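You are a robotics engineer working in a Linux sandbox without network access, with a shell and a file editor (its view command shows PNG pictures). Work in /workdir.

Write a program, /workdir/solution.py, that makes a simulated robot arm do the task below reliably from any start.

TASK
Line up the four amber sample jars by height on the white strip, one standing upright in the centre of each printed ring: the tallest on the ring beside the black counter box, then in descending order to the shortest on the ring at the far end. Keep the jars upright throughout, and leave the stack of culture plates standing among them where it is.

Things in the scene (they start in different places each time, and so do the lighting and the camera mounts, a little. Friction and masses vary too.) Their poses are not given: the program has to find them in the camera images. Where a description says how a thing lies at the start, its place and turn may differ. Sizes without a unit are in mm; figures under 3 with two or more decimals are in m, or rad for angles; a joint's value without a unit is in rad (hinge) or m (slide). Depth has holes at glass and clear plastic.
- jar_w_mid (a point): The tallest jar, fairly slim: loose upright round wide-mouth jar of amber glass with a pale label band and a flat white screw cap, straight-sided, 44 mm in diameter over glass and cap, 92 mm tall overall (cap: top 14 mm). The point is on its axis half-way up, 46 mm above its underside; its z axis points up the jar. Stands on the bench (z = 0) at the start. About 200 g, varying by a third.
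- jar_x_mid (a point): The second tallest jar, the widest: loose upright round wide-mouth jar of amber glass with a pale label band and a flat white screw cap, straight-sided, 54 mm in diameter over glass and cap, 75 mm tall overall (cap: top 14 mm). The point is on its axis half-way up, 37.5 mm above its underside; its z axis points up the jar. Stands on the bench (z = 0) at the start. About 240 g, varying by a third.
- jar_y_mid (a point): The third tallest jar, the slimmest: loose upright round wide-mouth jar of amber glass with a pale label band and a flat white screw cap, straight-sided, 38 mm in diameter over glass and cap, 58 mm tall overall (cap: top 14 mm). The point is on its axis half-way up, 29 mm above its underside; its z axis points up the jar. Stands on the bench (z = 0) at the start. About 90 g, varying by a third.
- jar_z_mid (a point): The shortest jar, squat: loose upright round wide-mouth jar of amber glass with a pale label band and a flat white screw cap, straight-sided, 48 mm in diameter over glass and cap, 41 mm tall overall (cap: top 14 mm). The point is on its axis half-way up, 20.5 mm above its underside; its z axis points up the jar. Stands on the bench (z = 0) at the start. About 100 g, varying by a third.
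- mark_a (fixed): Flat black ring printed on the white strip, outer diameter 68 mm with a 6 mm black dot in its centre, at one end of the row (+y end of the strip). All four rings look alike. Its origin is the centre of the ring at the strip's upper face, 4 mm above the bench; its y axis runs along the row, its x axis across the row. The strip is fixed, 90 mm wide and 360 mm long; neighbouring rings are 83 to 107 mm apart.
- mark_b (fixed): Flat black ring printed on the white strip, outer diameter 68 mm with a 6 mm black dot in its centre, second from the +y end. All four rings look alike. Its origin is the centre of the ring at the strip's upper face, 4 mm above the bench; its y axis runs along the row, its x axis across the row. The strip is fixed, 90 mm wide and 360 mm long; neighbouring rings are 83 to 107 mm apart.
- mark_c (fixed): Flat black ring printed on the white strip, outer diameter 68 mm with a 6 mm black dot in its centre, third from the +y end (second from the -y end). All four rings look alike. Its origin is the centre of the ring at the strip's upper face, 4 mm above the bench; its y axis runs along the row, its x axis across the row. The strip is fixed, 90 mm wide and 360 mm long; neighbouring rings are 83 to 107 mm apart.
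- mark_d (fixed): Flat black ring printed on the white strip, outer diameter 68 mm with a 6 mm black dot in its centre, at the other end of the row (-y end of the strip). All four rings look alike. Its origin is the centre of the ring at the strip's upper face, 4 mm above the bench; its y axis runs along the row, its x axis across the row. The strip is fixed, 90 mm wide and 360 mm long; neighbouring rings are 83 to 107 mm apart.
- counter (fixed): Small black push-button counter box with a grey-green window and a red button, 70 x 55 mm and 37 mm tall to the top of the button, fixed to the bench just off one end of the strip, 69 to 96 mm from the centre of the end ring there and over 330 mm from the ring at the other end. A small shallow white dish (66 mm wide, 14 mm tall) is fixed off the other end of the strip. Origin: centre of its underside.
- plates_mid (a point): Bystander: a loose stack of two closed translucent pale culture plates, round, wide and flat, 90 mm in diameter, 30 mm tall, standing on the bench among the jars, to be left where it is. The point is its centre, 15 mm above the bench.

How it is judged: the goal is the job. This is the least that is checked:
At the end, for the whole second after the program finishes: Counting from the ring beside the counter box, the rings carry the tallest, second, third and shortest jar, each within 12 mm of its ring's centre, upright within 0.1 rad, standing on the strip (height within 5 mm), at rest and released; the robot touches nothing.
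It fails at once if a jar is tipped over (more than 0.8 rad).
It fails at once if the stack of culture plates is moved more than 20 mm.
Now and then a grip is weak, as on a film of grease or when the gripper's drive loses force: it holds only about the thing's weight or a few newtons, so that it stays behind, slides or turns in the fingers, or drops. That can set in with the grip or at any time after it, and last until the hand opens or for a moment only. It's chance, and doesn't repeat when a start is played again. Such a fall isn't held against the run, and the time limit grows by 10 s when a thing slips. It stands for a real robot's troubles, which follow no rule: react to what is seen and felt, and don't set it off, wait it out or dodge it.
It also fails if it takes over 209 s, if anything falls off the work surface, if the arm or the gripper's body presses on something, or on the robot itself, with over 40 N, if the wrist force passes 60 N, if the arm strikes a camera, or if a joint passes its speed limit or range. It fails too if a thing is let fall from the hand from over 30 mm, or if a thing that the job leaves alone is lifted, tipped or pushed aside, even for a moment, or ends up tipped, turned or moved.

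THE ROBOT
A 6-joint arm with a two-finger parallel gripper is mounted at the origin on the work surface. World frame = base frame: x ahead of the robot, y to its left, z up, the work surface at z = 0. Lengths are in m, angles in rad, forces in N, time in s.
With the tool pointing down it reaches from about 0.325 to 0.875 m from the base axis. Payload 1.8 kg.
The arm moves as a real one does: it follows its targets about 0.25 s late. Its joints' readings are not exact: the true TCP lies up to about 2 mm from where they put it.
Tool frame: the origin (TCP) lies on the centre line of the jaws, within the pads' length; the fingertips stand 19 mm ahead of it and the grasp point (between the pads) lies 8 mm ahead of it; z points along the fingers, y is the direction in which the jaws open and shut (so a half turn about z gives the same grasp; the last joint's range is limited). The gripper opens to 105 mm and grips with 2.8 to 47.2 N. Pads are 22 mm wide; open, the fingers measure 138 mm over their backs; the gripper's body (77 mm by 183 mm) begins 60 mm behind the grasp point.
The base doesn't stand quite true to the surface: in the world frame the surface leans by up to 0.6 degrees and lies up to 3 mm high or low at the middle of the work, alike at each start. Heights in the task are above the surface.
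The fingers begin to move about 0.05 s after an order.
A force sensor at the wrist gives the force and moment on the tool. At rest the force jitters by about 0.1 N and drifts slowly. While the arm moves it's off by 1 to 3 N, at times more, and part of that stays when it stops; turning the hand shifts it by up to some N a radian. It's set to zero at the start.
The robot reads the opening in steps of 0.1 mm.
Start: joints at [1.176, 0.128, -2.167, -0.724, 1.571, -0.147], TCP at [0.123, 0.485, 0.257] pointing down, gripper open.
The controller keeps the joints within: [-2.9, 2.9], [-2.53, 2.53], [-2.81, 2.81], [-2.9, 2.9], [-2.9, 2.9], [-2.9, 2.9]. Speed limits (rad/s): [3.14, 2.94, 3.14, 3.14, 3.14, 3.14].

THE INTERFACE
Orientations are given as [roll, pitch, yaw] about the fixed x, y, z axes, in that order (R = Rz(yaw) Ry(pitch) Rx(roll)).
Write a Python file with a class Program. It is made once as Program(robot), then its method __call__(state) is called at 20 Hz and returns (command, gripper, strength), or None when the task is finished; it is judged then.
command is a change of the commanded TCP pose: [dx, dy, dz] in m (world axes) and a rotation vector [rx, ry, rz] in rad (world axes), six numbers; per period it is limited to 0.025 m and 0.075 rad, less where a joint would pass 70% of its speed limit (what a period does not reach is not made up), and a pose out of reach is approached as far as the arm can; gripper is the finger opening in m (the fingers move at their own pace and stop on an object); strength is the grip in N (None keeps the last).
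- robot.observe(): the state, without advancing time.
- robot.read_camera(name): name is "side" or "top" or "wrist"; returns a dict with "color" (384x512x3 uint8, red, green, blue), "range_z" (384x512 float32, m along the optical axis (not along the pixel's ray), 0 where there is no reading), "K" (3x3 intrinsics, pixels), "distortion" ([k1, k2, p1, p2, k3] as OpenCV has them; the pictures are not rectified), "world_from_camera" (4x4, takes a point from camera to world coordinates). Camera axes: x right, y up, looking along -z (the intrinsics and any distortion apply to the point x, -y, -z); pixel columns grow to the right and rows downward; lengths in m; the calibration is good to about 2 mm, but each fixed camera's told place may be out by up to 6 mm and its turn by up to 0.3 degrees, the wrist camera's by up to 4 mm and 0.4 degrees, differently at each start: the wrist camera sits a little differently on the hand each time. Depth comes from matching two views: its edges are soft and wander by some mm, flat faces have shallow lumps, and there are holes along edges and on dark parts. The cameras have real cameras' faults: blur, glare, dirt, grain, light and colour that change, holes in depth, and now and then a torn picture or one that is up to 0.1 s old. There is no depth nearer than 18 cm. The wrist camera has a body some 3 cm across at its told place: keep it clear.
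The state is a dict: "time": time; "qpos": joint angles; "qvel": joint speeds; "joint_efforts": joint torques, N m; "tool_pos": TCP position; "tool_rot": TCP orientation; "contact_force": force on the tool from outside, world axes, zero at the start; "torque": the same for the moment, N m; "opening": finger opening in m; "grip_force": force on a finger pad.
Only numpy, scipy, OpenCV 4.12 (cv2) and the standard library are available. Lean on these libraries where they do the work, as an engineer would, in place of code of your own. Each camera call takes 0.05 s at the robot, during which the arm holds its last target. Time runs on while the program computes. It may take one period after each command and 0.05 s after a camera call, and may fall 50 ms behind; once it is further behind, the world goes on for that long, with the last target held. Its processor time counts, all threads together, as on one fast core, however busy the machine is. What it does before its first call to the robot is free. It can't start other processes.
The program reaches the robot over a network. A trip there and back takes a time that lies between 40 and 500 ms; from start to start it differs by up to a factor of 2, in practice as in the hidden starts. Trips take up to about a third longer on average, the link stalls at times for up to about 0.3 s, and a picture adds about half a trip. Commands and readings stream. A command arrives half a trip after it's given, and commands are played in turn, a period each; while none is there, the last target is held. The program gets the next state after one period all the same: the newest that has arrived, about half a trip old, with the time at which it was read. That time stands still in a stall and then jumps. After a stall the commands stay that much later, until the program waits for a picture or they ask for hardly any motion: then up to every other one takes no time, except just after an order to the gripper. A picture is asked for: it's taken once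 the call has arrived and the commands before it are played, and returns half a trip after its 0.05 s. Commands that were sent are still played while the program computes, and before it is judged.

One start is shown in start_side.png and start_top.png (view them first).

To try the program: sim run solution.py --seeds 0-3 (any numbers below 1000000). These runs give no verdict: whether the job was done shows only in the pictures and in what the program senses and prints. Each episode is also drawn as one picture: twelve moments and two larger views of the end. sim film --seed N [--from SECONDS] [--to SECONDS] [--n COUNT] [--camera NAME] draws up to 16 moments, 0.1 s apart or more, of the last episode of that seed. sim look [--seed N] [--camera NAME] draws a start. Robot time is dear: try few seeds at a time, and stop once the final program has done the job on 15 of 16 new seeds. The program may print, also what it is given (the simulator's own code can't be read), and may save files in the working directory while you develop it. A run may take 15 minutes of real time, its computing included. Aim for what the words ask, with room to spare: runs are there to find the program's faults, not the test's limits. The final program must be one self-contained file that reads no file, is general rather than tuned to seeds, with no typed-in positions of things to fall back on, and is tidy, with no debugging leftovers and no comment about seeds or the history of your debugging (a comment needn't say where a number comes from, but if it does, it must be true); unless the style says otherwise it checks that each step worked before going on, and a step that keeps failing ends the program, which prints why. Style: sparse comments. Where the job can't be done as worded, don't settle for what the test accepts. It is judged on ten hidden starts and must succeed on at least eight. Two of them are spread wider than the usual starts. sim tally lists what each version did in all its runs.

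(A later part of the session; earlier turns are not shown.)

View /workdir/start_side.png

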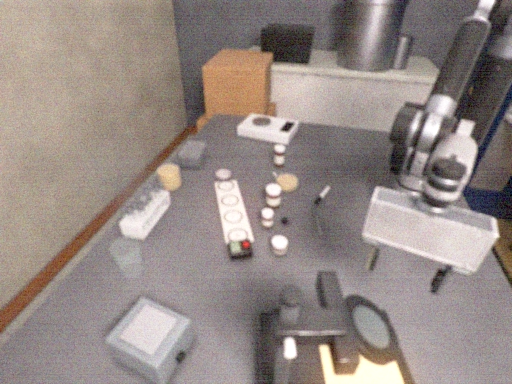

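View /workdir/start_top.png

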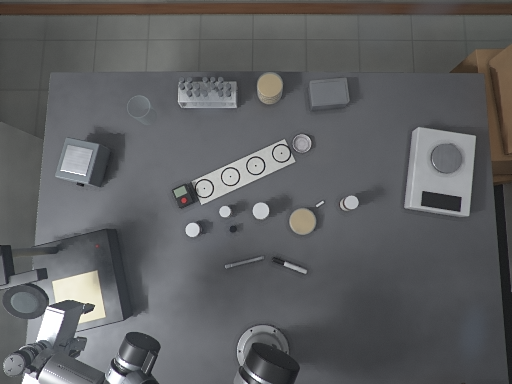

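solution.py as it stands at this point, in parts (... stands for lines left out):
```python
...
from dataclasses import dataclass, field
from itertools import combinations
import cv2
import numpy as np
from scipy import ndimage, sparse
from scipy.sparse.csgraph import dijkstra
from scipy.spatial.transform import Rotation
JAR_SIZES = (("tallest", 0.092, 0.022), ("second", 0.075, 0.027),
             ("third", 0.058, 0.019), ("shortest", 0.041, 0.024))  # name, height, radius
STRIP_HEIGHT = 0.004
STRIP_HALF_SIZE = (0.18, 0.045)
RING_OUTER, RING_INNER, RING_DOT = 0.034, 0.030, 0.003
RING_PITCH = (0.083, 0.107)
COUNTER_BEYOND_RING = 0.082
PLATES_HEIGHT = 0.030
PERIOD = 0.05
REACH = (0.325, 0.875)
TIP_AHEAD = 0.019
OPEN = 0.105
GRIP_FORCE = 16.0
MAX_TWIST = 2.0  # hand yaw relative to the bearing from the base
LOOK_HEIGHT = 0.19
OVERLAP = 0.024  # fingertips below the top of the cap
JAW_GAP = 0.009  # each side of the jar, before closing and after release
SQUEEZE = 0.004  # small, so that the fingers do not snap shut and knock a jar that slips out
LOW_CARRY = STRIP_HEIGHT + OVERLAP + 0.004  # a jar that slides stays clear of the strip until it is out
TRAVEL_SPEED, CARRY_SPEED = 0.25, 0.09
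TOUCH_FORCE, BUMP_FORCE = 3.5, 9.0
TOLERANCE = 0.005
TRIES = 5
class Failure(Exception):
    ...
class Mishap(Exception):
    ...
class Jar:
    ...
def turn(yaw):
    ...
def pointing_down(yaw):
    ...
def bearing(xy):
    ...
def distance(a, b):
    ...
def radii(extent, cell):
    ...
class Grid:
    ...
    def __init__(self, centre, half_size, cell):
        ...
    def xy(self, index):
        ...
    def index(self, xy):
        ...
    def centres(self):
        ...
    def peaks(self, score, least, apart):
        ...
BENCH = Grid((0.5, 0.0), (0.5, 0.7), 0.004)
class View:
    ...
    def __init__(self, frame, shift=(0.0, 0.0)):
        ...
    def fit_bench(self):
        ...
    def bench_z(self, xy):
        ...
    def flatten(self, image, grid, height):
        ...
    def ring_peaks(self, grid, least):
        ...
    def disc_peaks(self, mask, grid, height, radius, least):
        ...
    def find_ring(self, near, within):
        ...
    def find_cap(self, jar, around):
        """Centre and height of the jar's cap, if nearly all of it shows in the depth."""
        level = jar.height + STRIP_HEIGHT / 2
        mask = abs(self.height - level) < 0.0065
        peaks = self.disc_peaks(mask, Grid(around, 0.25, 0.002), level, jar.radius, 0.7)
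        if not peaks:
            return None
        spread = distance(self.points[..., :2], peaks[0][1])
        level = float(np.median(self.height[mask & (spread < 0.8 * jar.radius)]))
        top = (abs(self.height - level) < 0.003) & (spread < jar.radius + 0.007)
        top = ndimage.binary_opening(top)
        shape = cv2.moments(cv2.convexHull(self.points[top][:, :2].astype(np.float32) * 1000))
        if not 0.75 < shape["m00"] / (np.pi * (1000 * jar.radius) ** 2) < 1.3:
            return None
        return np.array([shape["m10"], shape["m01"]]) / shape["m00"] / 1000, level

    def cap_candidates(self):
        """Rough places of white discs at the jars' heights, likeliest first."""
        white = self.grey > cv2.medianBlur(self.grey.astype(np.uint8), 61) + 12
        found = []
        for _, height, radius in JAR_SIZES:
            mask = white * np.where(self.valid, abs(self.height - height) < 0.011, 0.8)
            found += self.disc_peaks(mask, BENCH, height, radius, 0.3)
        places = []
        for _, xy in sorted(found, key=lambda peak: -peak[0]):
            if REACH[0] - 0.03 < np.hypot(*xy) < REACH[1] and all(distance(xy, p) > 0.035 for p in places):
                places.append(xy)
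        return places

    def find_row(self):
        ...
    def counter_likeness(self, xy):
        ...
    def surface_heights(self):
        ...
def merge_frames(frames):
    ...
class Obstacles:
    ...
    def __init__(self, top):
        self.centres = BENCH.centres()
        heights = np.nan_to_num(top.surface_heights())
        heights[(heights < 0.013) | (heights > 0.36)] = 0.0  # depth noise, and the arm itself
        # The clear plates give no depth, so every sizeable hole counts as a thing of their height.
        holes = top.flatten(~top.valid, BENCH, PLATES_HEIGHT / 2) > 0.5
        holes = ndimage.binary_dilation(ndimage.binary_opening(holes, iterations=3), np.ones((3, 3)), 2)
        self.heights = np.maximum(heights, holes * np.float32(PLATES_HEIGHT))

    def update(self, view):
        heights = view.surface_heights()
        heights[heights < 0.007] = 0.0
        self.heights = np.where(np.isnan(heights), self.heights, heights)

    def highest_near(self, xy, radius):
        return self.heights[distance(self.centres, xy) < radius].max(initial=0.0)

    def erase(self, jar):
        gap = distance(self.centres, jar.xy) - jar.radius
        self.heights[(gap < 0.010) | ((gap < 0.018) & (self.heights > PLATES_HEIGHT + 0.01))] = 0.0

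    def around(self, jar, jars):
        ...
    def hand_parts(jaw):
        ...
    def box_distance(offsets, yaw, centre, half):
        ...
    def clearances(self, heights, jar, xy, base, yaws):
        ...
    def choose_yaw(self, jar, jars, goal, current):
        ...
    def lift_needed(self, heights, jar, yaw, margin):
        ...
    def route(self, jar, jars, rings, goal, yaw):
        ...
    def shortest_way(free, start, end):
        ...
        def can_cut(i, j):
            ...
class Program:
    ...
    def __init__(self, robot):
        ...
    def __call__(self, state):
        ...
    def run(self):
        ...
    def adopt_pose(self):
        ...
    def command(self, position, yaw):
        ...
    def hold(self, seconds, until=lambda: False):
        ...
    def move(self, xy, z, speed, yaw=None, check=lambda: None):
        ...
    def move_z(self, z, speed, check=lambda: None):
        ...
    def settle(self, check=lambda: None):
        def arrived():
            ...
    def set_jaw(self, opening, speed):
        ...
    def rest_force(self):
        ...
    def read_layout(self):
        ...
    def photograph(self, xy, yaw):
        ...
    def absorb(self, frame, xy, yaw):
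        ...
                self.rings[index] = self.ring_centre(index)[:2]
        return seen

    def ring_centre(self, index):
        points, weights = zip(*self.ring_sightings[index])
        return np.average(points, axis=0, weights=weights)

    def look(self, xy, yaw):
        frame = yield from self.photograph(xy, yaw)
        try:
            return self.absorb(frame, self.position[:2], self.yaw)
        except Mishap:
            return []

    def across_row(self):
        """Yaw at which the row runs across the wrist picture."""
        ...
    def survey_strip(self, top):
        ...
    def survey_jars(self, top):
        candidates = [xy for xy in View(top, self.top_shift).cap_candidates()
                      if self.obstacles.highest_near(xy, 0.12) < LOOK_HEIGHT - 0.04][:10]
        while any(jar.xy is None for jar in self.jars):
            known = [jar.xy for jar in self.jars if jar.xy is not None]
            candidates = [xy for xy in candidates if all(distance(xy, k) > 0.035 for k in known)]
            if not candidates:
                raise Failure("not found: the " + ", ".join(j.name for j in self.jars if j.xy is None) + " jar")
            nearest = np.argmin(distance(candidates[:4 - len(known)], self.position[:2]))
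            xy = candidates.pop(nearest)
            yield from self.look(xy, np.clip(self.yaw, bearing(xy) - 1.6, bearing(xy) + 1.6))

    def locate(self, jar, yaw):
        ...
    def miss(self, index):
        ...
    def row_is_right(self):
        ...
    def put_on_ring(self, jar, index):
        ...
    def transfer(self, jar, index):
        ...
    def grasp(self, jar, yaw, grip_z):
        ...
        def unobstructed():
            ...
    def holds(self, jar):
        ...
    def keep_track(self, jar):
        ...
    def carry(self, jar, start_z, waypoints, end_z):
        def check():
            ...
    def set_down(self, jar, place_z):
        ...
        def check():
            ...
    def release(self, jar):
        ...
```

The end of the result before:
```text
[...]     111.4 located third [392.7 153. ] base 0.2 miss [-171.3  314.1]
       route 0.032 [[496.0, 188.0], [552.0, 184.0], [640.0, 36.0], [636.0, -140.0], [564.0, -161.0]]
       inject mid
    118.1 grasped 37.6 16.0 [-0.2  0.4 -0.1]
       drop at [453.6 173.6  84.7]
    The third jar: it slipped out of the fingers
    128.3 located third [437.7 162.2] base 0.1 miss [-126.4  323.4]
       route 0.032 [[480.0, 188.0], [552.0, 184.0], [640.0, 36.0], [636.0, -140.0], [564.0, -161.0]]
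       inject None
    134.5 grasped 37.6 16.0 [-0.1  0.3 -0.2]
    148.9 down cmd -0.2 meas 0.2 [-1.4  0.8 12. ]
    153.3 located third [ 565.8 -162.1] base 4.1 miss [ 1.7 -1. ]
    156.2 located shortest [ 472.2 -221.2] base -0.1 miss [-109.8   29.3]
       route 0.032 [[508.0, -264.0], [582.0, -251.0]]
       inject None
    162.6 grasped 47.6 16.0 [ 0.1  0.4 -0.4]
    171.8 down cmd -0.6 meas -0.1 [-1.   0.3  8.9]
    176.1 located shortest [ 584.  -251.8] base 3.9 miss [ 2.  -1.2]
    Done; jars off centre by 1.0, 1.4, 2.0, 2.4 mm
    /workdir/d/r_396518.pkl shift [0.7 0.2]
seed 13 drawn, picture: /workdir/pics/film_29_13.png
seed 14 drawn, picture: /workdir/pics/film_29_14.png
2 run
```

```bash
cd /workdir; sim run solution.py --seeds 100-107
```

```text
seed 100: ran (120.97 s, 1.68 s of it while the program computed)
  peaks (forces smoothed over 0.04 s; joint_speed as a share of its limit): {'wrist_N': 11.6, 'joint_speed': 0.4}
  printed:
    The third jar: the fingers have no firm hold of it
    Done; jars off centre by 1.4, 1.3, 2.1, 1.9 mm
seed 101: stopped at 51.93 s: the arm or the gripper's body pressed on something with over 40 N (gripper body/arm wrist3 on colony_counter_c5) (51.93 s, 1.08 s of it while the program computed)
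  peaks (forces smoothed over 0.04 s; joint_speed as a share of its limit): {'wrist_N': 41.38, 'joint_speed': 0.4}
seed 102: ran (128.27 s, 1.62 s of it while the program computed)
  peaks (forces smoothed over 0.04 s; joint_speed as a share of its limit): {'wrist_N': 19.96, 'joint_speed': 0.4}
  printed:
    Done; jars off centre by 1.2, 1.3, 3.6, 2.8 mm
seed 103: ran (112.72 s, 1.71 s of it while the program computed)
  peaks (forces smoothed over 0.04 s; joint_speed as a share of its limit): {'wrist_N': 9.37, 'joint_speed': 0.4}
  printed:
    Done; jars off centre by 0.8, 1.5, 1.8, 2.3 mm
seed 104: ran (124.2 s, 1.7 s of it while the program computed)
  peaks (forces smoothed over 0.04 s; joint_speed as a share of its limit): {'wrist_N': 12.26, 'joint_speed': 0.46}
  printed:
    Done; jars off centre by 1.6, 1.6, 2.3, 2.0 mm
seed 105: ran (144.33 s, 1.89 s of it while the program computed)
  peaks (forces smoothed over 0.04 s; joint_speed as a share of its limit): {'wrist_N': 11.04, 'joint_speed': 0.4}
  printed:
    The tallest jar: the fingers have no firm hold of it
    The second jar: it slipped out of the fingers
    Done; jars off centre by 1.0, 1.4, 2.7, 3.0 mm
seed 106: ran (118.62 s, 1.73 s of it while the program computed)
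  peaks (forces smoothed over 0.04 s; joint_speed as a share of its limit): {'wrist_N': 13.27, 'joint_speed': 0.4}
  printed:
    Done; jars off centre by 0.4, 0.2, 1.2, 2.6 mm
seed 107: ran (135.82 s, 1.73 s of it while the program computed)
  peaks (forces smoothed over 0.04 s; joint_speed as a share of its limit): {'wrist_N': 11.51, 'joint_speed': 0.4}
  printed:
    Done; jars off centre by 1.1, 0.7, 2.1, 2.8 mm
seed 100 drawn, picture: /workdir/pics/film_37_100.png
seed 101 drawn, picture: /workdir/pics/film_37_101.png
seed 102 drawn, picture: /workdir/pics/film_37_102.png
seed 103 drawn, picture: /workdir/pics/film_37_103.png
seed 104 drawn, picture: /workdir/pics/film_37_104.png
seed 105 drawn, picture: /workdir/pics/film_37_105.png
seed 106 drawn, picture: /workdir/pics/film_37_106.png
seed 107 drawn, picture: /workdir/pics/film_37_107.png
8 run
```

View /workdir/pics/film_37_101.png

```bash
cd /workdir; sim film --seed 101 --from 48 --to 52 --n 6 --camera side; sim film --seed 101 --from 48 --to 52 --n 6 --camera top
```

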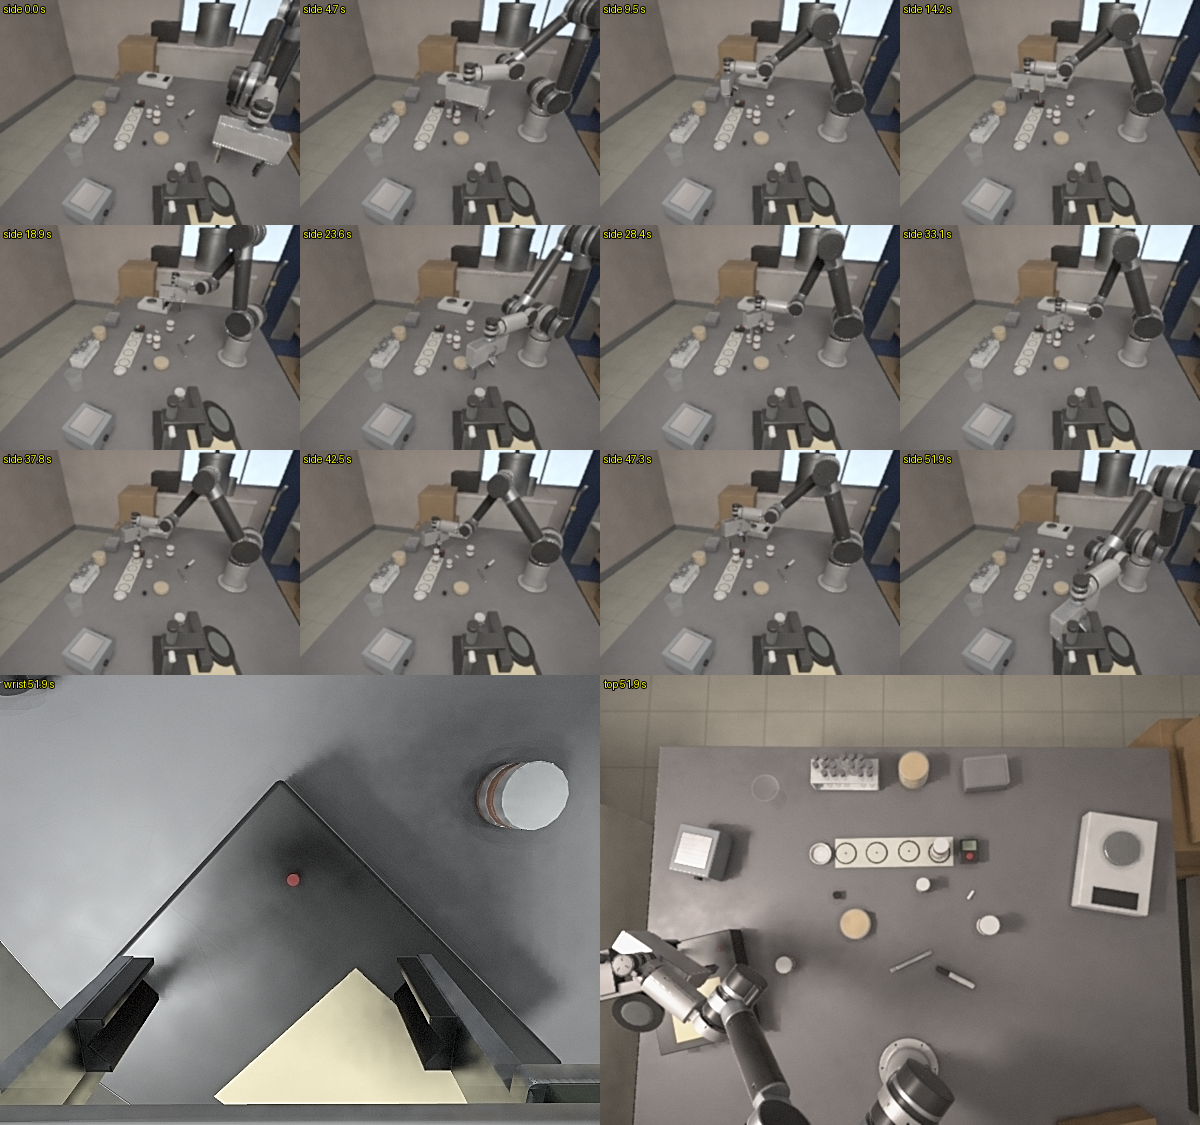

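```text
picture: /workdir/pics/part_3_101.png
picture: /workdir/pics/part_4_101.png
```

```bash
cd /workdir; cat > stop_tail.py <<'E'

_Q=Program
class Program(_Q):
    def survey_jars(s,top):
        yield from super().survey_jars(top)
        print([(j.name,j.xy*1000) for j in s.jars]); raise Failure('survey only')
E
cat solution.py dbg_tail.py stop_tail.py > inj.py; sim run inj.py --seeds 101
```

```text
seed 101: ran (24.37 s, 0.75 s of it while the program computed)
  peaks (forces smoothed over 0.04 s; joint_speed as a share of its limit): {'wrist_N': 0.77, 'joint_speed': 0.4}
  printed:
    [('tallest', array([474.4,  20.7])), ('second', array([367.3, 528.2])), ('third', array([534.4, -35.8])), ('shortest', array([295. , 366.4]))]
    Stopped: survey only
    /workdir/d/r_380320.pkl shift [1.  0.5]
seed 101 drawn, picture: /workdir/pics/film_38_101.png
1 run
```

```bash
cd /workdir; python3 - <<'E'
s=open('solution.py').read()
def rep(a,b):
    global s
    assert s.count(a)==1,a
    s=s.replace(a,b)
rep('''        """Centre and height of the jar's cap, if nearly all of it shows in the depth."""''',
'''        """Centre and height of the jar's cap, if all of it shows in the depth, standing clear of other things."""''')
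rep('''level, jar.radius, 0.7)
        if not peaks:
            return None
''','''level, jar.radius, 0.8)
        if not peaks or not self.stands_clear(peaks[0][1], level, jar.radius):
            return None
''')
rep('''    def cap_candidates(self):''','''    def stands_clear(self, xy, height, radius):
        """Whether the picture shows a drop all around this disc, as it does not at the corner of a box."""
        grid = Grid(xy, radius + 0.012, 0.001)
        offsets = grid.centres() - xy
        band = abs(distance(offsets, 0.0) - radius - 0.0075) < 0.0035
        lower = self.flatten(self.height < height - 0.007, grid, height)[band]
        level = self.flatten(abs(self.height - height) < 0.007, grid, height)[band]
        return lower.mean() > 0.6 and level.mean() < 0.05

    def cap_candidates(self):''')
open('solution.py','w').write(s)
E
cat > t6.py <<'E'
import pickle,sys,glob,numpy as np
from solution import *
np.set_printoptions(precision=2,suppress=True,linewidth=200)
jars=[Jar(*s) for s in JAR_SIZES];D=[];O=[]
for f in sorted(glob.glob('d/r_*')):
  fr,log,ev=pickle.load(open(f,'rb'))
  for c in fr[3:]:
    xy=c['st']['tool_pos'][:2];v=View(c)
    for j in jars:
        l=j.height+.002;m=abs(v.height-l)<.0065
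        p=v.disc_peaks(m,Grid(xy,.25,.002),l,j.radius,.45)
        if p:
            q=p[0][1];g=Grid(q,j.radius+.012,.001);band=abs(distance(g.centres(),q)-j.radius-.0075)<.0035
            r=(p[0][0],v.flatten(v.height<l-.007,g,l)[band].mean(),v.flatten(abs(v.height-l)<.007,g,l)[band].mean())
            if q[1]>.44 or abs(q[1])>.44 or q[0]>.75: print('FALSE?',f,j.name,q,np.array(r),v.find_cap(j,xy));cv2.imwrite('a.png',c['color'][...,::-1]) if '380320' in f else 0
            else: (D if distance(q,xy)<.04 else O).append((*r,v.find_cap(j,xy) is not None))
D=np.array(D);O=np.array(O);print('direct',len(D),D.min(0),D.max(0),np.percentile(D[:,1],[1,5,50]));print('oblique',len(O),O.mean(0))
E
python3 t6.py
```

View /workdir/a.png

```text
FALSE? d/r_375739.pkl third [0.84 0.12] [0.52 0.32 0.04] None
FALSE? d/r_375739.pkl third [0.86 0.1 ] [0.54 0.26 0.  ] None
FALSE? d/r_380320.pkl second [0.37 0.52] [0.76 0.25 0.12] None
FALSE? d/r_382843.pkl third [0.84 0.17] [0.59 0.1  0.08] None
FALSE? d/r_383835.pkl second [0.32 0.52] [0.56 0.09 0.31] None
FALSE? d/r_389834.pkl second [0.37 0.53] [0.64 0.42 0.34] None
FALSE? d/r_389834.pkl second [0.37 0.53] [0.63 0.42 0.36] None
FALSE? d/r_400432.pkl second [0.36 0.55] [0.51 0.08 0.43] None
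FALSE? d/r_400432.pkl second [0.36 0.55] [0.5  0.07 0.45] None
direct 150 [0.98 0.81 0.   1.  ] [1. 1. 0. 1.] [0.83 0.91 0.97]
oblique 253 [0.93 0.75 0.   0.72]
```

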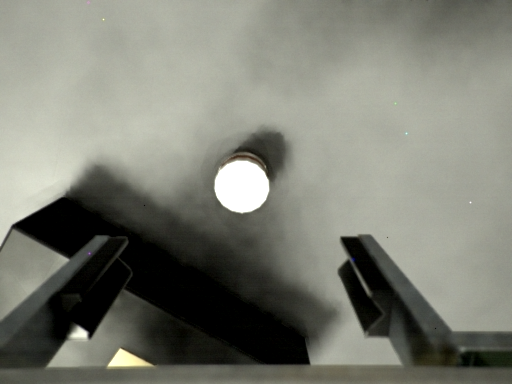

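```bash
cd /workdir; python3 - <<'E'
s=open('solution.py').read()
def rep(a,b):
    global s
    assert s.count(a)==1,a
    s=s.replace(a,b)
rep('''        self.heights = np.maximum(heights, holes * np.float32(PLATES_HEIGHT))
''','''        self.heights = np.maximum(heights, holes * np.float32(PLATES_HEIGHT))
        self.tall = self.centres[ndimage.binary_opening(heights > LOOK_HEIGHT - 0.04, np.ones((2, 2)))]
''')
rep('''    def highest_near(self, xy, radius):
        return self.heights[distance(self.centres, xy) < radius].max(initial=0.0)
''','''    def can_hover(self, xy):
        return distance(self.tall, xy).min(initial=1.0) > 0.125
''')
rep('''        candidates = [xy for xy in View(top, self.top_shift).cap_candidates()
                      if self.obstacles.highest_near(xy, 0.12) < LOOK_HEIGHT - 0.04][:10]
''','''        candidates = [xy for xy in View(top, self.top_shift).cap_candidates() if self.obstacles.can_hover(xy)][:10]
''')
rep('''    def look(self, xy, yaw):
''','''    def look(self, xy, yaw):
        if not self.obstacles.can_hover(xy):
            return []
''')
rep("lower.mean() > 0.6","lower.mean() > 0.55")
open('solution.py','w').write(s)
E
cat > t7.py <<'E'
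import pickle,glob,numpy as np
from solution import *
for f in sorted(glob.glob('d/r_*')):
  fr,log,ev=pickle.load(open(f,'rb'));top=View(merge_frames(fr[:3]));ob=Obstacles(top)
  print(f,[round(distance(ob.tall,c).min(),3) for c in top.cap_candidates()[:4]],[round(distance(ob.tall,p).min(),3) for p in [(.25,.38),(.3,.42),(.22,.25),(.367,.528)]])
E
python3 t7.py; sim run solution.py --seeds 101
```

```text
d/r_363550.pkl [np.float64(0.381), np.float64(0.402), np.float64(0.399), np.float64(0.468)] [np.float64(0.14), np.float64(0.143), np.float64(0.208), np.float64(0.09)]
d/r_364479.pkl [np.float64(0.346), np.float64(0.32), np.float64(0.367), np.float64(0.485)] [np.float64(0.15), np.float64(0.151), np.float64(0.219), np.float64(0.101)]
d/r_367028.pkl [np.float64(0.281), np.float64(0.341), np.float64(0.432), np.float64(0.472)] [np.float64(0.147), np.float64(0.149), np.float64(0.217), np.float64(0.096)]
d/r_372343.pkl [np.float64(0.432), np.float64(0.25), np.float64(0.334), np.float64(0.362)] [np.float64(0.144), np.float64(0.145), np.float64(0.21), np.float64(0.098)]
d/r_375739.pkl [np.float64(0.352), np.float64(0.409), np.float64(0.441), np.float64(0.32)] [np.float64(0.186), np.float64(0.145), np.float64(0.249), np.float64(0.089)]
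d/r_375755.pkl [np.float64(0.308), np.float64(0.335), np.float64(0.426), np.float64(0.381)] [np.float64(0.133), np.float64(0.141), np.float64(0.204), np.float64(0.085)]
d/r_380320.pkl [np.float64(0.376), np.float64(0.44), np.float64(0.195), np.float64(0.385)] [np.float64(0.145), np.float64(0.145), np.float64(0.213), np.float64(0.092)]
d/r_382843.pkl [np.float64(0.479), np.float64(0.386), np.float64(0.397), np.float64(0.376)] [np.float64(0.134), np.float64(0.145), np.float64(0.208), np.float64(0.089)]
d/r_383835.pkl [np.float64(0.404), np.float64(0.338), np.float64(0.407), np.float64(0.202)] [np.float64(0.156), np.float64(0.149), np.float64(0.224), np.float64(0.092)]
d/r_389834.pkl [np.float64(0.214), np.float64(0.395), np.float64(0.341), np.float64(0.319)] [np.float64(0.149), np.float64(0.143), np.float64(0.215), np.float64(0.09)]
d/r_395790.pkl [np.float64(0.342), np.float64(0.232), np.float64(0.332), np.float64(0.337)] [np.float64(0.144), np.float64(0.141), np.float64(0.21), np.float64(0.09)]
d/r_396518.pkl [np.float64(0.435), np.float64(0.43), np.float64(0.363), np.float64(0.326)] [np.float64(0.156), np.float64(0.15), np.float64(0.224), np.float64(0.099)]
d/r_400432.pkl [np.float64(0.208), np.float64(0.325), np.float64(0.426), np.float64(0.342)] [np.float64(0.14), np.float64(0.149), np.float64(0.213), np.float64(0.09)]
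d/r_402258.pkl [np.float64(0.342), np.float64(0.38), np.float64(0.395), np.float64(0.285)] [np.float64(0.147), np.float64(0.146), np.float64(0.217), np.float64(0.089)]
d/r_403111.pkl [np.float64(0.339), np.float64(0.257), np.float64(0.36), np.float64(0.429)] [np.float64(0.154), np.float64(0.146), np.float64(0.221), np.float64(0.096)]
seed 101: ran (124.47 s, 1.66 s of it while the program computed)
  peaks (forces smoothed over 0.04 s; joint_speed as a share of its limit): {'wrist_N': 10.44, 'joint_speed': 0.46}
  printed:
    Done; jars off centre by 1.6, 1.6, 1.6, 0.1 mm
seed 101 drawn, picture: /workdir/pics/film_39_101.png
1 run
```

```bash
cd /workdir; sim run solution.py --seeds 200-207 | grep -v drawn
```

```text
seed 200: ran (126.03 s, 1.84 s of it while the program computed)
  peaks (forces smoothed over 0.04 s; joint_speed as a share of its limit): {'wrist_N': 18.72, 'joint_speed': 0.45}
  printed:
    Done; jars off centre by 1.1, 1.4, 1.4, 3.9 mm
seed 201: ran (134.15 s, 1.77 s of it while the program computed)
  peaks (forces smoothed over 0.04 s; joint_speed as a share of its limit): {'wrist_N': 10.64, 'joint_speed': 0.43}
  printed:
    Done; jars off centre by 1.6, 1.5, 1.8, 2.1 mm
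seed 202: ran (138.22 s, 1.97 s of it while the program computed)
  peaks (forces smoothed over 0.04 s; joint_speed as a share of its limit): {'wrist_N': 10.54, 'joint_speed': 0.4}
  printed:
    The second jar: it slipped out of the fingers
    The shortest jar: the fingers have no firm hold of it
    Done; jars off centre by 1.9, 1.4, 2.0, 2.4 mm
seed 203: ran (139.73 s, 1.7 s of it while the program computed)
  peaks (forces smoothed over 0.04 s; joint_speed as a share of its limit): {'wrist_N': 14.53, 'joint_speed': 0.4}
  printed:
    Done; jars off centre by 2.6, 1.4, 1.3, 1.8 mm
seed 204: ran (141.22 s, 1.79 s of it while the program computed)
  peaks (forces smoothed over 0.04 s; joint_speed as a share of its limit): {'wrist_N': 11.01, 'joint_speed': 0.4}
  printed:
    The third jar: the fingers have no firm hold of it
    Done; jars off centre by 0.5, 0.8, 1.9, 2.0 mm
seed 205: ran (141.48 s, 1.67 s of it while the program computed)
  peaks (forces smoothed over 0.04 s; joint_speed as a share of its limit): {'wrist_N': 12.03, 'joint_speed': 0.45}
  printed:
    Done; jars off centre by 1.8, 1.5, 1.9, 1.5 mm
seed 206: ran (114.81 s, 1.68 s of it while the program computed)
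  peaks (forces smoothed over 0.04 s; joint_speed as a share of its limit): {'wrist_N': 11.37, 'joint_speed': 0.4}
  printed:
    Done; jars off centre by 1.0, 1.1, 2.1, 2.4 mm
seed 207: ran (133.95 s, 1.8 s of it while the program computed)
  peaks (forces smoothed over 0.04 s; joint_speed as a share of its limit): {'wrist_N': 12.2, 'joint_speed': 0.44}
  printed:
    The third jar: it slipped out of the fingers
    Done; jars off centre by 0.3, 1.6, 1.3, 2.1 mm
8 run
```

```bash
cd /workdir; sim run solution.py --seeds 208-215 | grep -v drawn; python3 - <<'E'
import glob,cv2,numpy as np
ims=[]
for s in range(200,216):
    f=sorted(glob.glob(f'pics/film_*_{s}.png'))[-1];i=cv2.imread(f)[675:]
    w=cv2.resize(i[:,:600],(400,300),interpolation=cv2.INTER_AREA);cv2.putText(w,str(s),(5,290),0,.7,(0,255,255),2);ims.append(w)
cv2.imwrite('m.png',np.vstack([np.hstack(ims[i:i+4]) for i in range(0,16,4)]))
ims=[]
for s in range(200,216):
    f=sorted(glob.glob(f'pics/film_*_{s}.png'))[-1];ims.append(cv2.imread(f)[675:][100:370,700:1100])
cv2.imwrite('a.png',np.vstack([np.hstack(ims[i:i+4]) for i in range(0,16,4)]))
E
```

View /workdir/m.png

```text
seed 208: ran (133.62 s, 1.78 s of it while the program computed)
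  peaks (forces smoothed over 0.04 s; joint_speed as a share of its limit): {'wrist_N': 13.27, 'joint_speed': 0.45}
  printed:
    Done; jars off centre by 2.0, 2.0, 2.5, 1.8 mm
seed 209: ran (121.16 s, 1.73 s of it while the program computed)
  peaks (forces smoothed over 0.04 s; joint_speed as a share of its limit): {'wrist_N': 12.29, 'joint_speed': 0.4}
  printed:
    Done; jars off centre by 1.8, 1.4, 2.0, 2.2 mm
seed 210: ran (118.69 s, 1.77 s of it while the program computed)
  peaks (forces smoothed over 0.04 s; joint_speed as a share of its limit): {'wrist_N': 10.74, 'joint_speed': 0.4}
  printed:
    Done; jars off centre by 1.4, 1.7, 1.9, 1.5 mm
seed 211: ran (128.64 s, 1.92 s of it while the program computed)
  peaks (forces smoothed over 0.04 s; joint_speed as a share of its limit): {'wrist_N': 13.01, 'joint_speed': 0.4}
  printed:
    Done; jars off centre by 2.0, 1.3, 2.5, 2.3 mm
seed 212: ran (131.67 s, 1.94 s of it while the program computed)
  peaks (forces smoothed over 0.04 s; joint_speed as a share of its limit): {'wrist_N': 12.13, 'joint_speed': 0.4}
  printed:
    Done; jars off centre by 1.7, 1.1, 2.2, 2.3 mm
seed 213: ran (117.87 s, 1.74 s of it while the program computed)
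  peaks (forces smoothed over 0.04 s; joint_speed as a share of its limit): {'wrist_N': 19.17, 'joint_speed': 0.45}
  printed:
    Done; jars off centre by 1.6, 1.6, 0.6, 2.7 mm
seed 214: ran (121.83 s, 2.01 s of it while the program computed)
  peaks (forces smoothed over 0.04 s; joint_speed as a share of its limit): {'wrist_N': 10.89, 'joint_speed': 0.39}
  printed:
    The tallest jar: it slipped out of the fingers
    Done; jars off centre by 2.3, 0.8, 2.0, 1.6 mm
seed 215: ran (127.0 s, 1.63 s of it while the program computed)
  peaks (forces smoothed over 0.04 s; joint_speed as a share of its limit): {'wrist_N': 12.07, 'joint_speed': 0.4}
  printed:
    Done; jars off centre by 0.8, 1.3, 2.8, 2.5 mm
8 run
```

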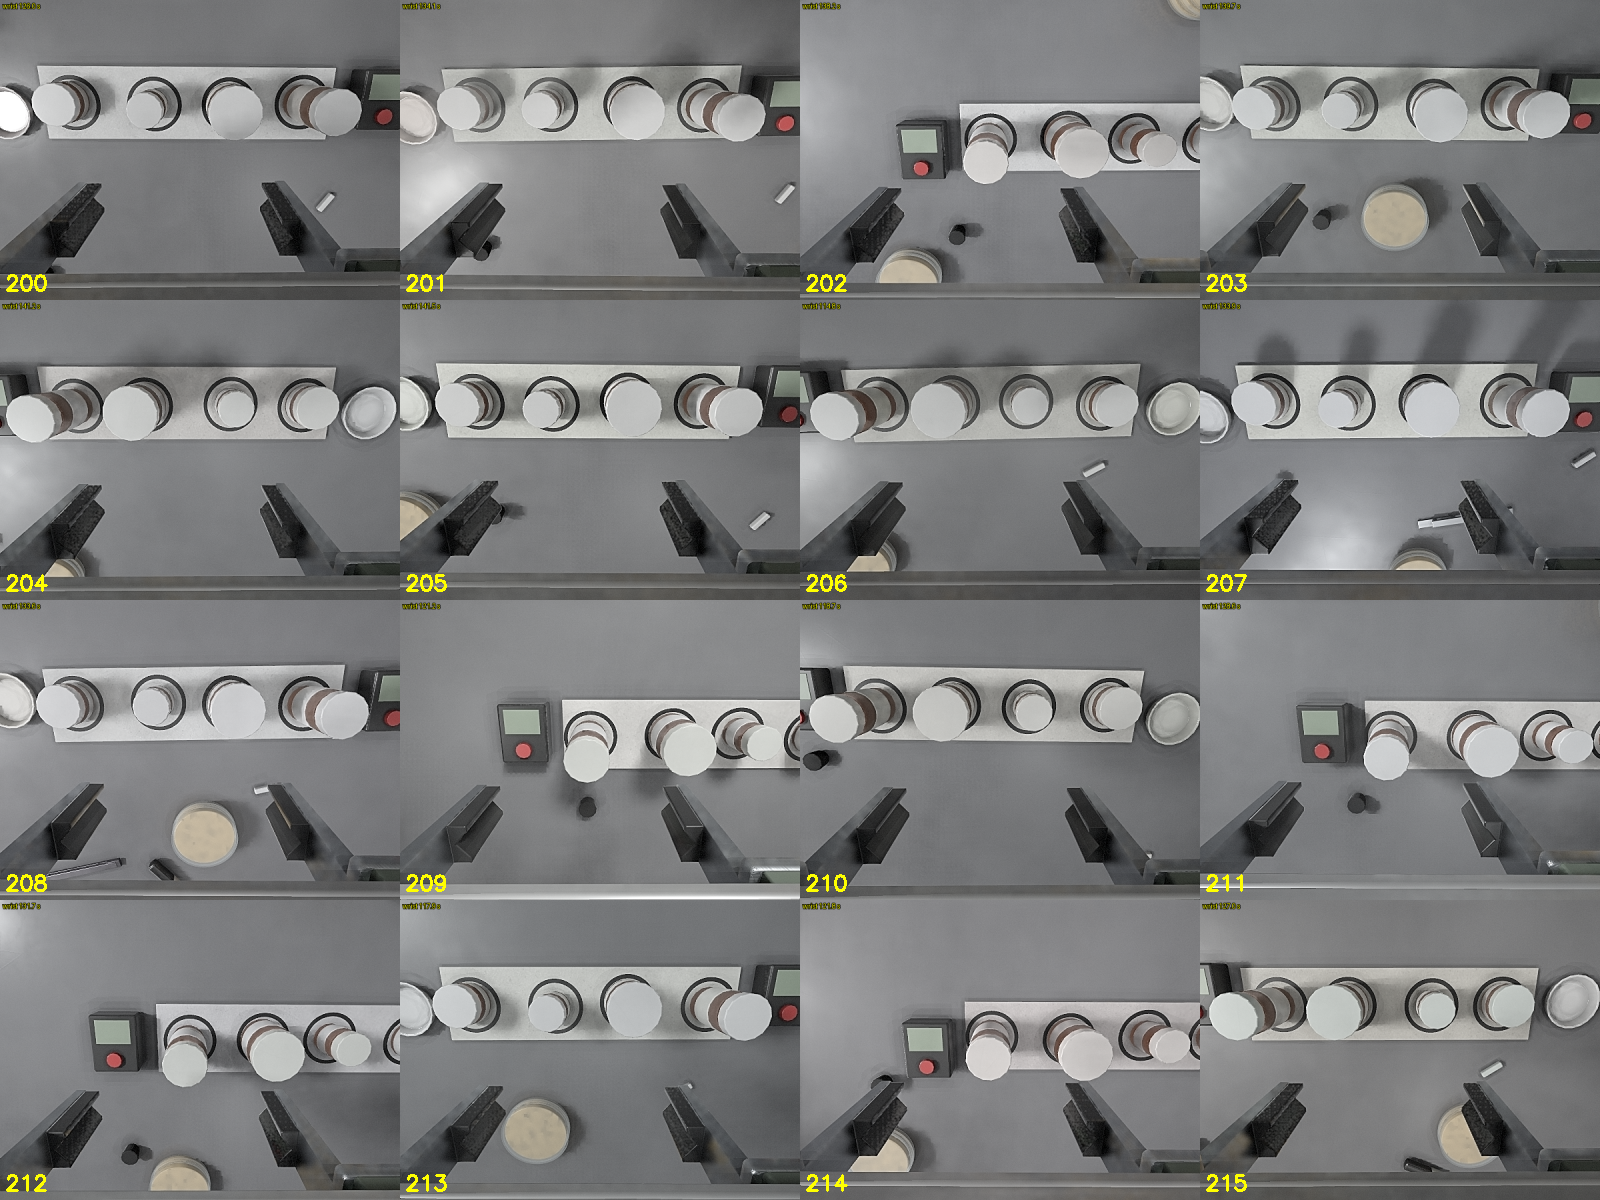

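```bash
cd /workdir; for s in $(seq 200 215); do sim film --seed $s --n 2 --camera top; done > films.txt; python3 - <<'E'
import cv2,numpy as np
fs=[l.split()[-1] for l in open('films.txt')];ims=[]
for f in fs:
    i=cv2.imread(f);h,w=i.shape[:2]
    if not ims: print(i.shape)
    cols=np.flatnonzero(i.max((0,2))>0);W=int(round(h*4/3))
    a,b=[cv2.resize(cv2.cvtColor(i[:,k*W:(k+1)*W],cv2.COLOR_BGR2GRAY),(600,450))[120:350,140:480] for k in(0,1)]
    ims.append(cv2.resize(np.dstack([b,b,a]),None,fx=1.3,fy=1.3))
cv2.imwrite('a.png',np.vstack([np.hstack(ims[i:i+4]) for i in range(0,16,4)]))
E
sim tally | tail -30; grep -n "#" solution.py; awk 'length>120' solution.py; wc -l solution.py
```

View /workdir/a.png

```text
(450, 1200, 3)
version 1, probe0.py: 1 runs, on seeds 0; peak wrist force 0 N, highest fall 0 mm, largest shift of a thing to be left alone 0 mm
version 2, probe1.py: 3 runs, on seeds 0,3,5; peak wrist force 1 N, highest fall 0 mm, largest shift of a thing to be left alone 0 mm
version 3, probe2.py: 8 runs, on seeds 0-3,6-9; peak wrist force 1 N, highest fall 0 mm, largest shift of a thing to be left alone 0 mm
version 4, dbg.py: 2 runs, on seeds 0,3; peak wrist force 18 N, highest fall 0 mm, largest shift of a thing to be left alone 0 mm
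version 5, dbg.py: 4 runs, on seeds 1-2,4,6; peak wrist force 18 N, highest fall 0 mm, largest shift of a thing to be left alone 0 mm
version 6, inj.py: 3 runs, on seeds 7-9; peak wrist force 27 N, highest fall 18 mm, largest shift of a thing to be left alone 0 mm
version 7, dbg.py: 6 runs, on seeds 7-12; peak wrist force 15 N, highest fall 0 mm, largest shift of a thing to be left alone 0 mm
version 8, inj.py: 2 runs, on seeds 13-14; peak wrist force 14 N, highest fall 24 mm, largest shift of a thing to be left alone 0 mm
version 9, solution.py: 8 runs, on seeds 100-107; peak wrist force 41 N, highest fall 6 mm, largest shift of a thing to be left alone 0 mm
version 10, inj.py: 1 runs, on seeds 101; peak wrist force 1 N, highest fall 0 mm, largest shift of a thing to be left alone 0 mm
version 11, solution.py as it stands: 17 runs, on seeds 101,200-215; peak wrist force 19 N, highest fall 6 mm, largest shift of a thing to be left alone 0 mm
16:             ("third", 0.058, 0.019), ("shortest", 0.041, 0.024))  # name, height, radius
29:MAX_TWIST = 2.0  # hand yaw relative to the bearing from the base
32:OVERLAP = 0.024  # fingertips below the top of the cap
33:JAW_GAP = 0.009  # each side of the jar, before closing and after release
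34:SQUEEZE = 0.004  # small, so that the fingers do not snap shut and knock a jar that slips out
35:LOW_CARRY = STRIP_HEIGHT + OVERLAP + 0.004  # a jar that slides stays clear of the strip until it is out
56:    cap_z: float = None  # world z of the top of the cap
57:    base: float = 0.0  # height of its underside above the bench
58:    seen_from: float = np.inf  # how far to the side the hand was when it was measured
59:    trail: list = field(default_factory=list)  # places it was carried over since it was last seen
141:        # Least median of residuals first, so that the strip does not tilt the fit.
278:        heights[(heights < 0.013) | (heights > 0.36)] = 0.0  # depth noise, and the arm itself
279:        # The clear plates give no depth, so every sizeable hole counts as a thing of their height.
302:        heights = self.heights * (np.bincount(labels.ravel())[labels] > 2)  # specks are depth noise
345:        # A jar that slides in the fingers can hang lower by their whole overlap.
357:        # A jar that drops onto the strip's edge may topple: if possible, cross it only beside the goal.
410:        self.top_shift = np.zeros(2)  # correction of the top camera's place
412:        self.camera_shift = np.zeros(2)  # correction of the wrist camera's place, in the hand's frame
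438:    # Motion
496:    # Seeing
629:    # Handling
719:            # Readings come late, so the target may lead them only a little: that bounds the push.
731 solution.py
```

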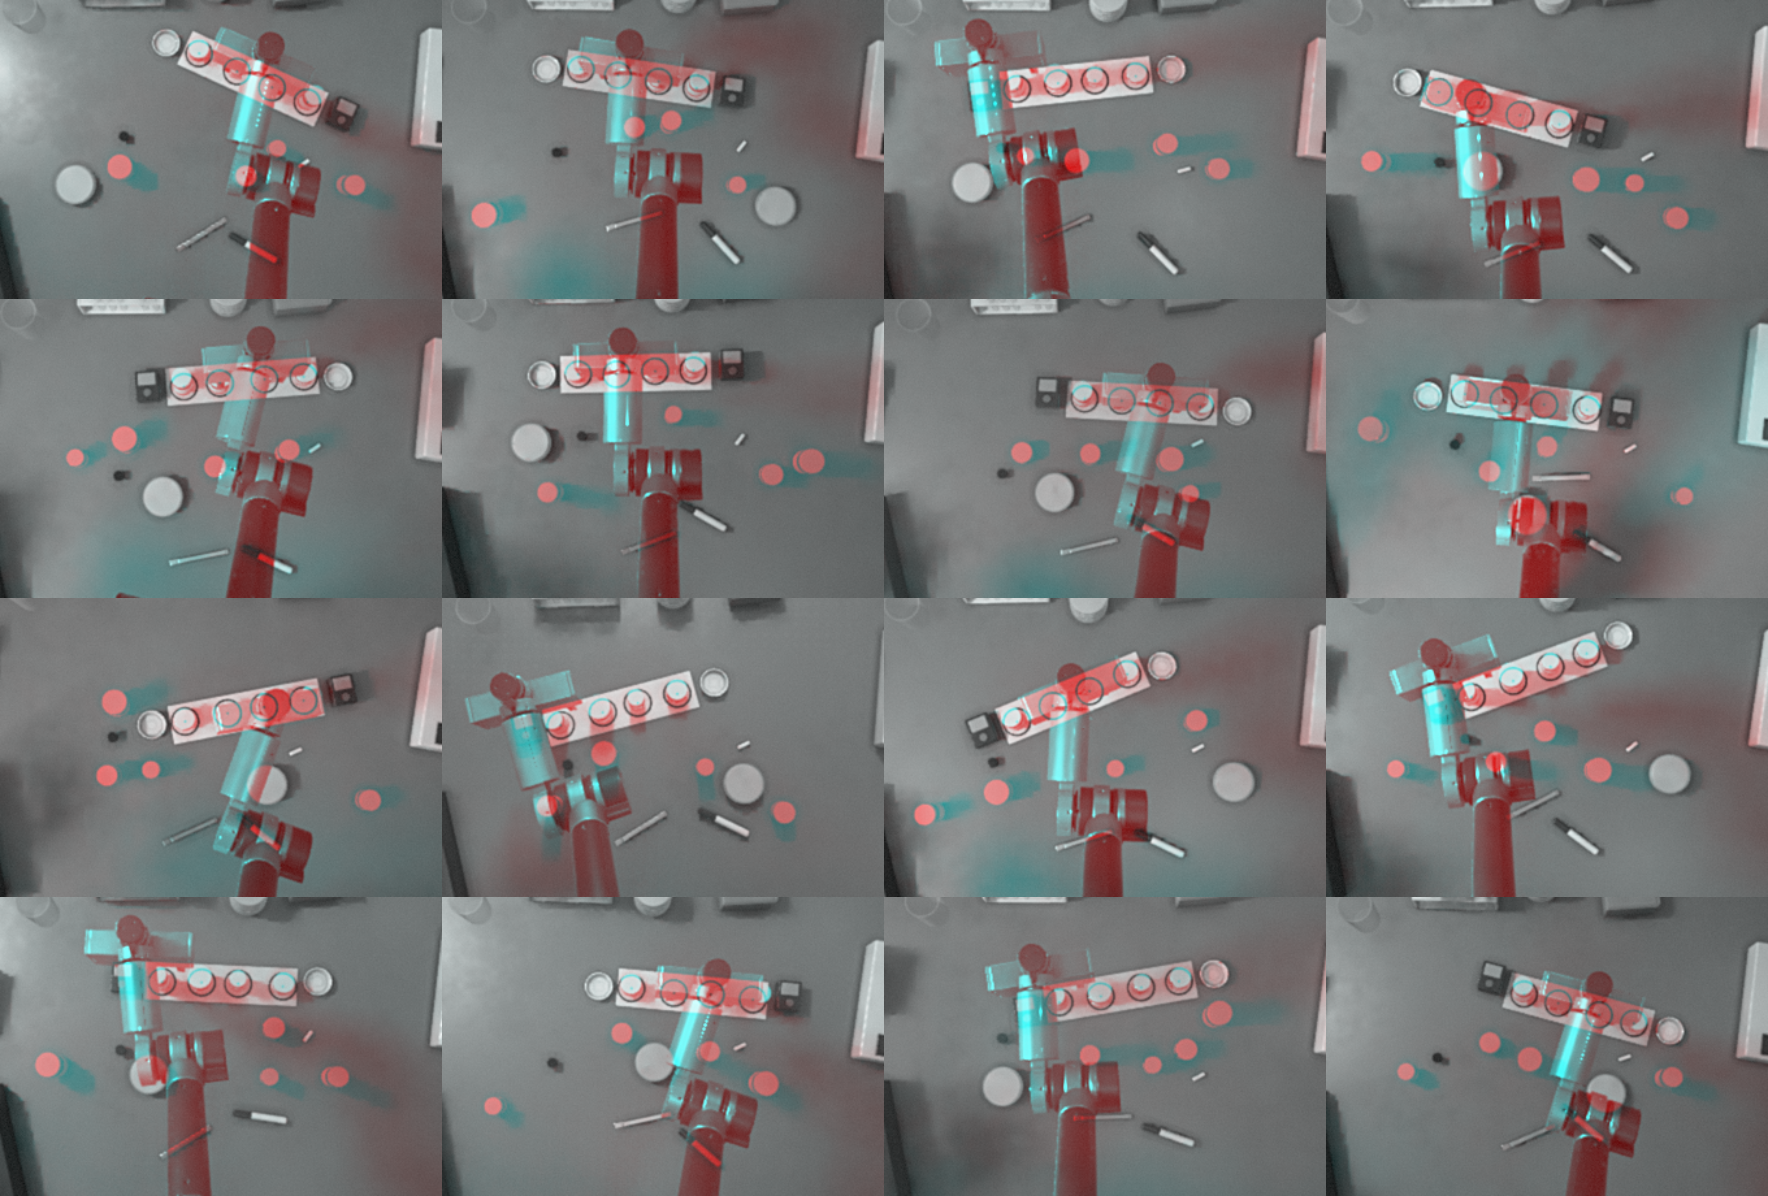

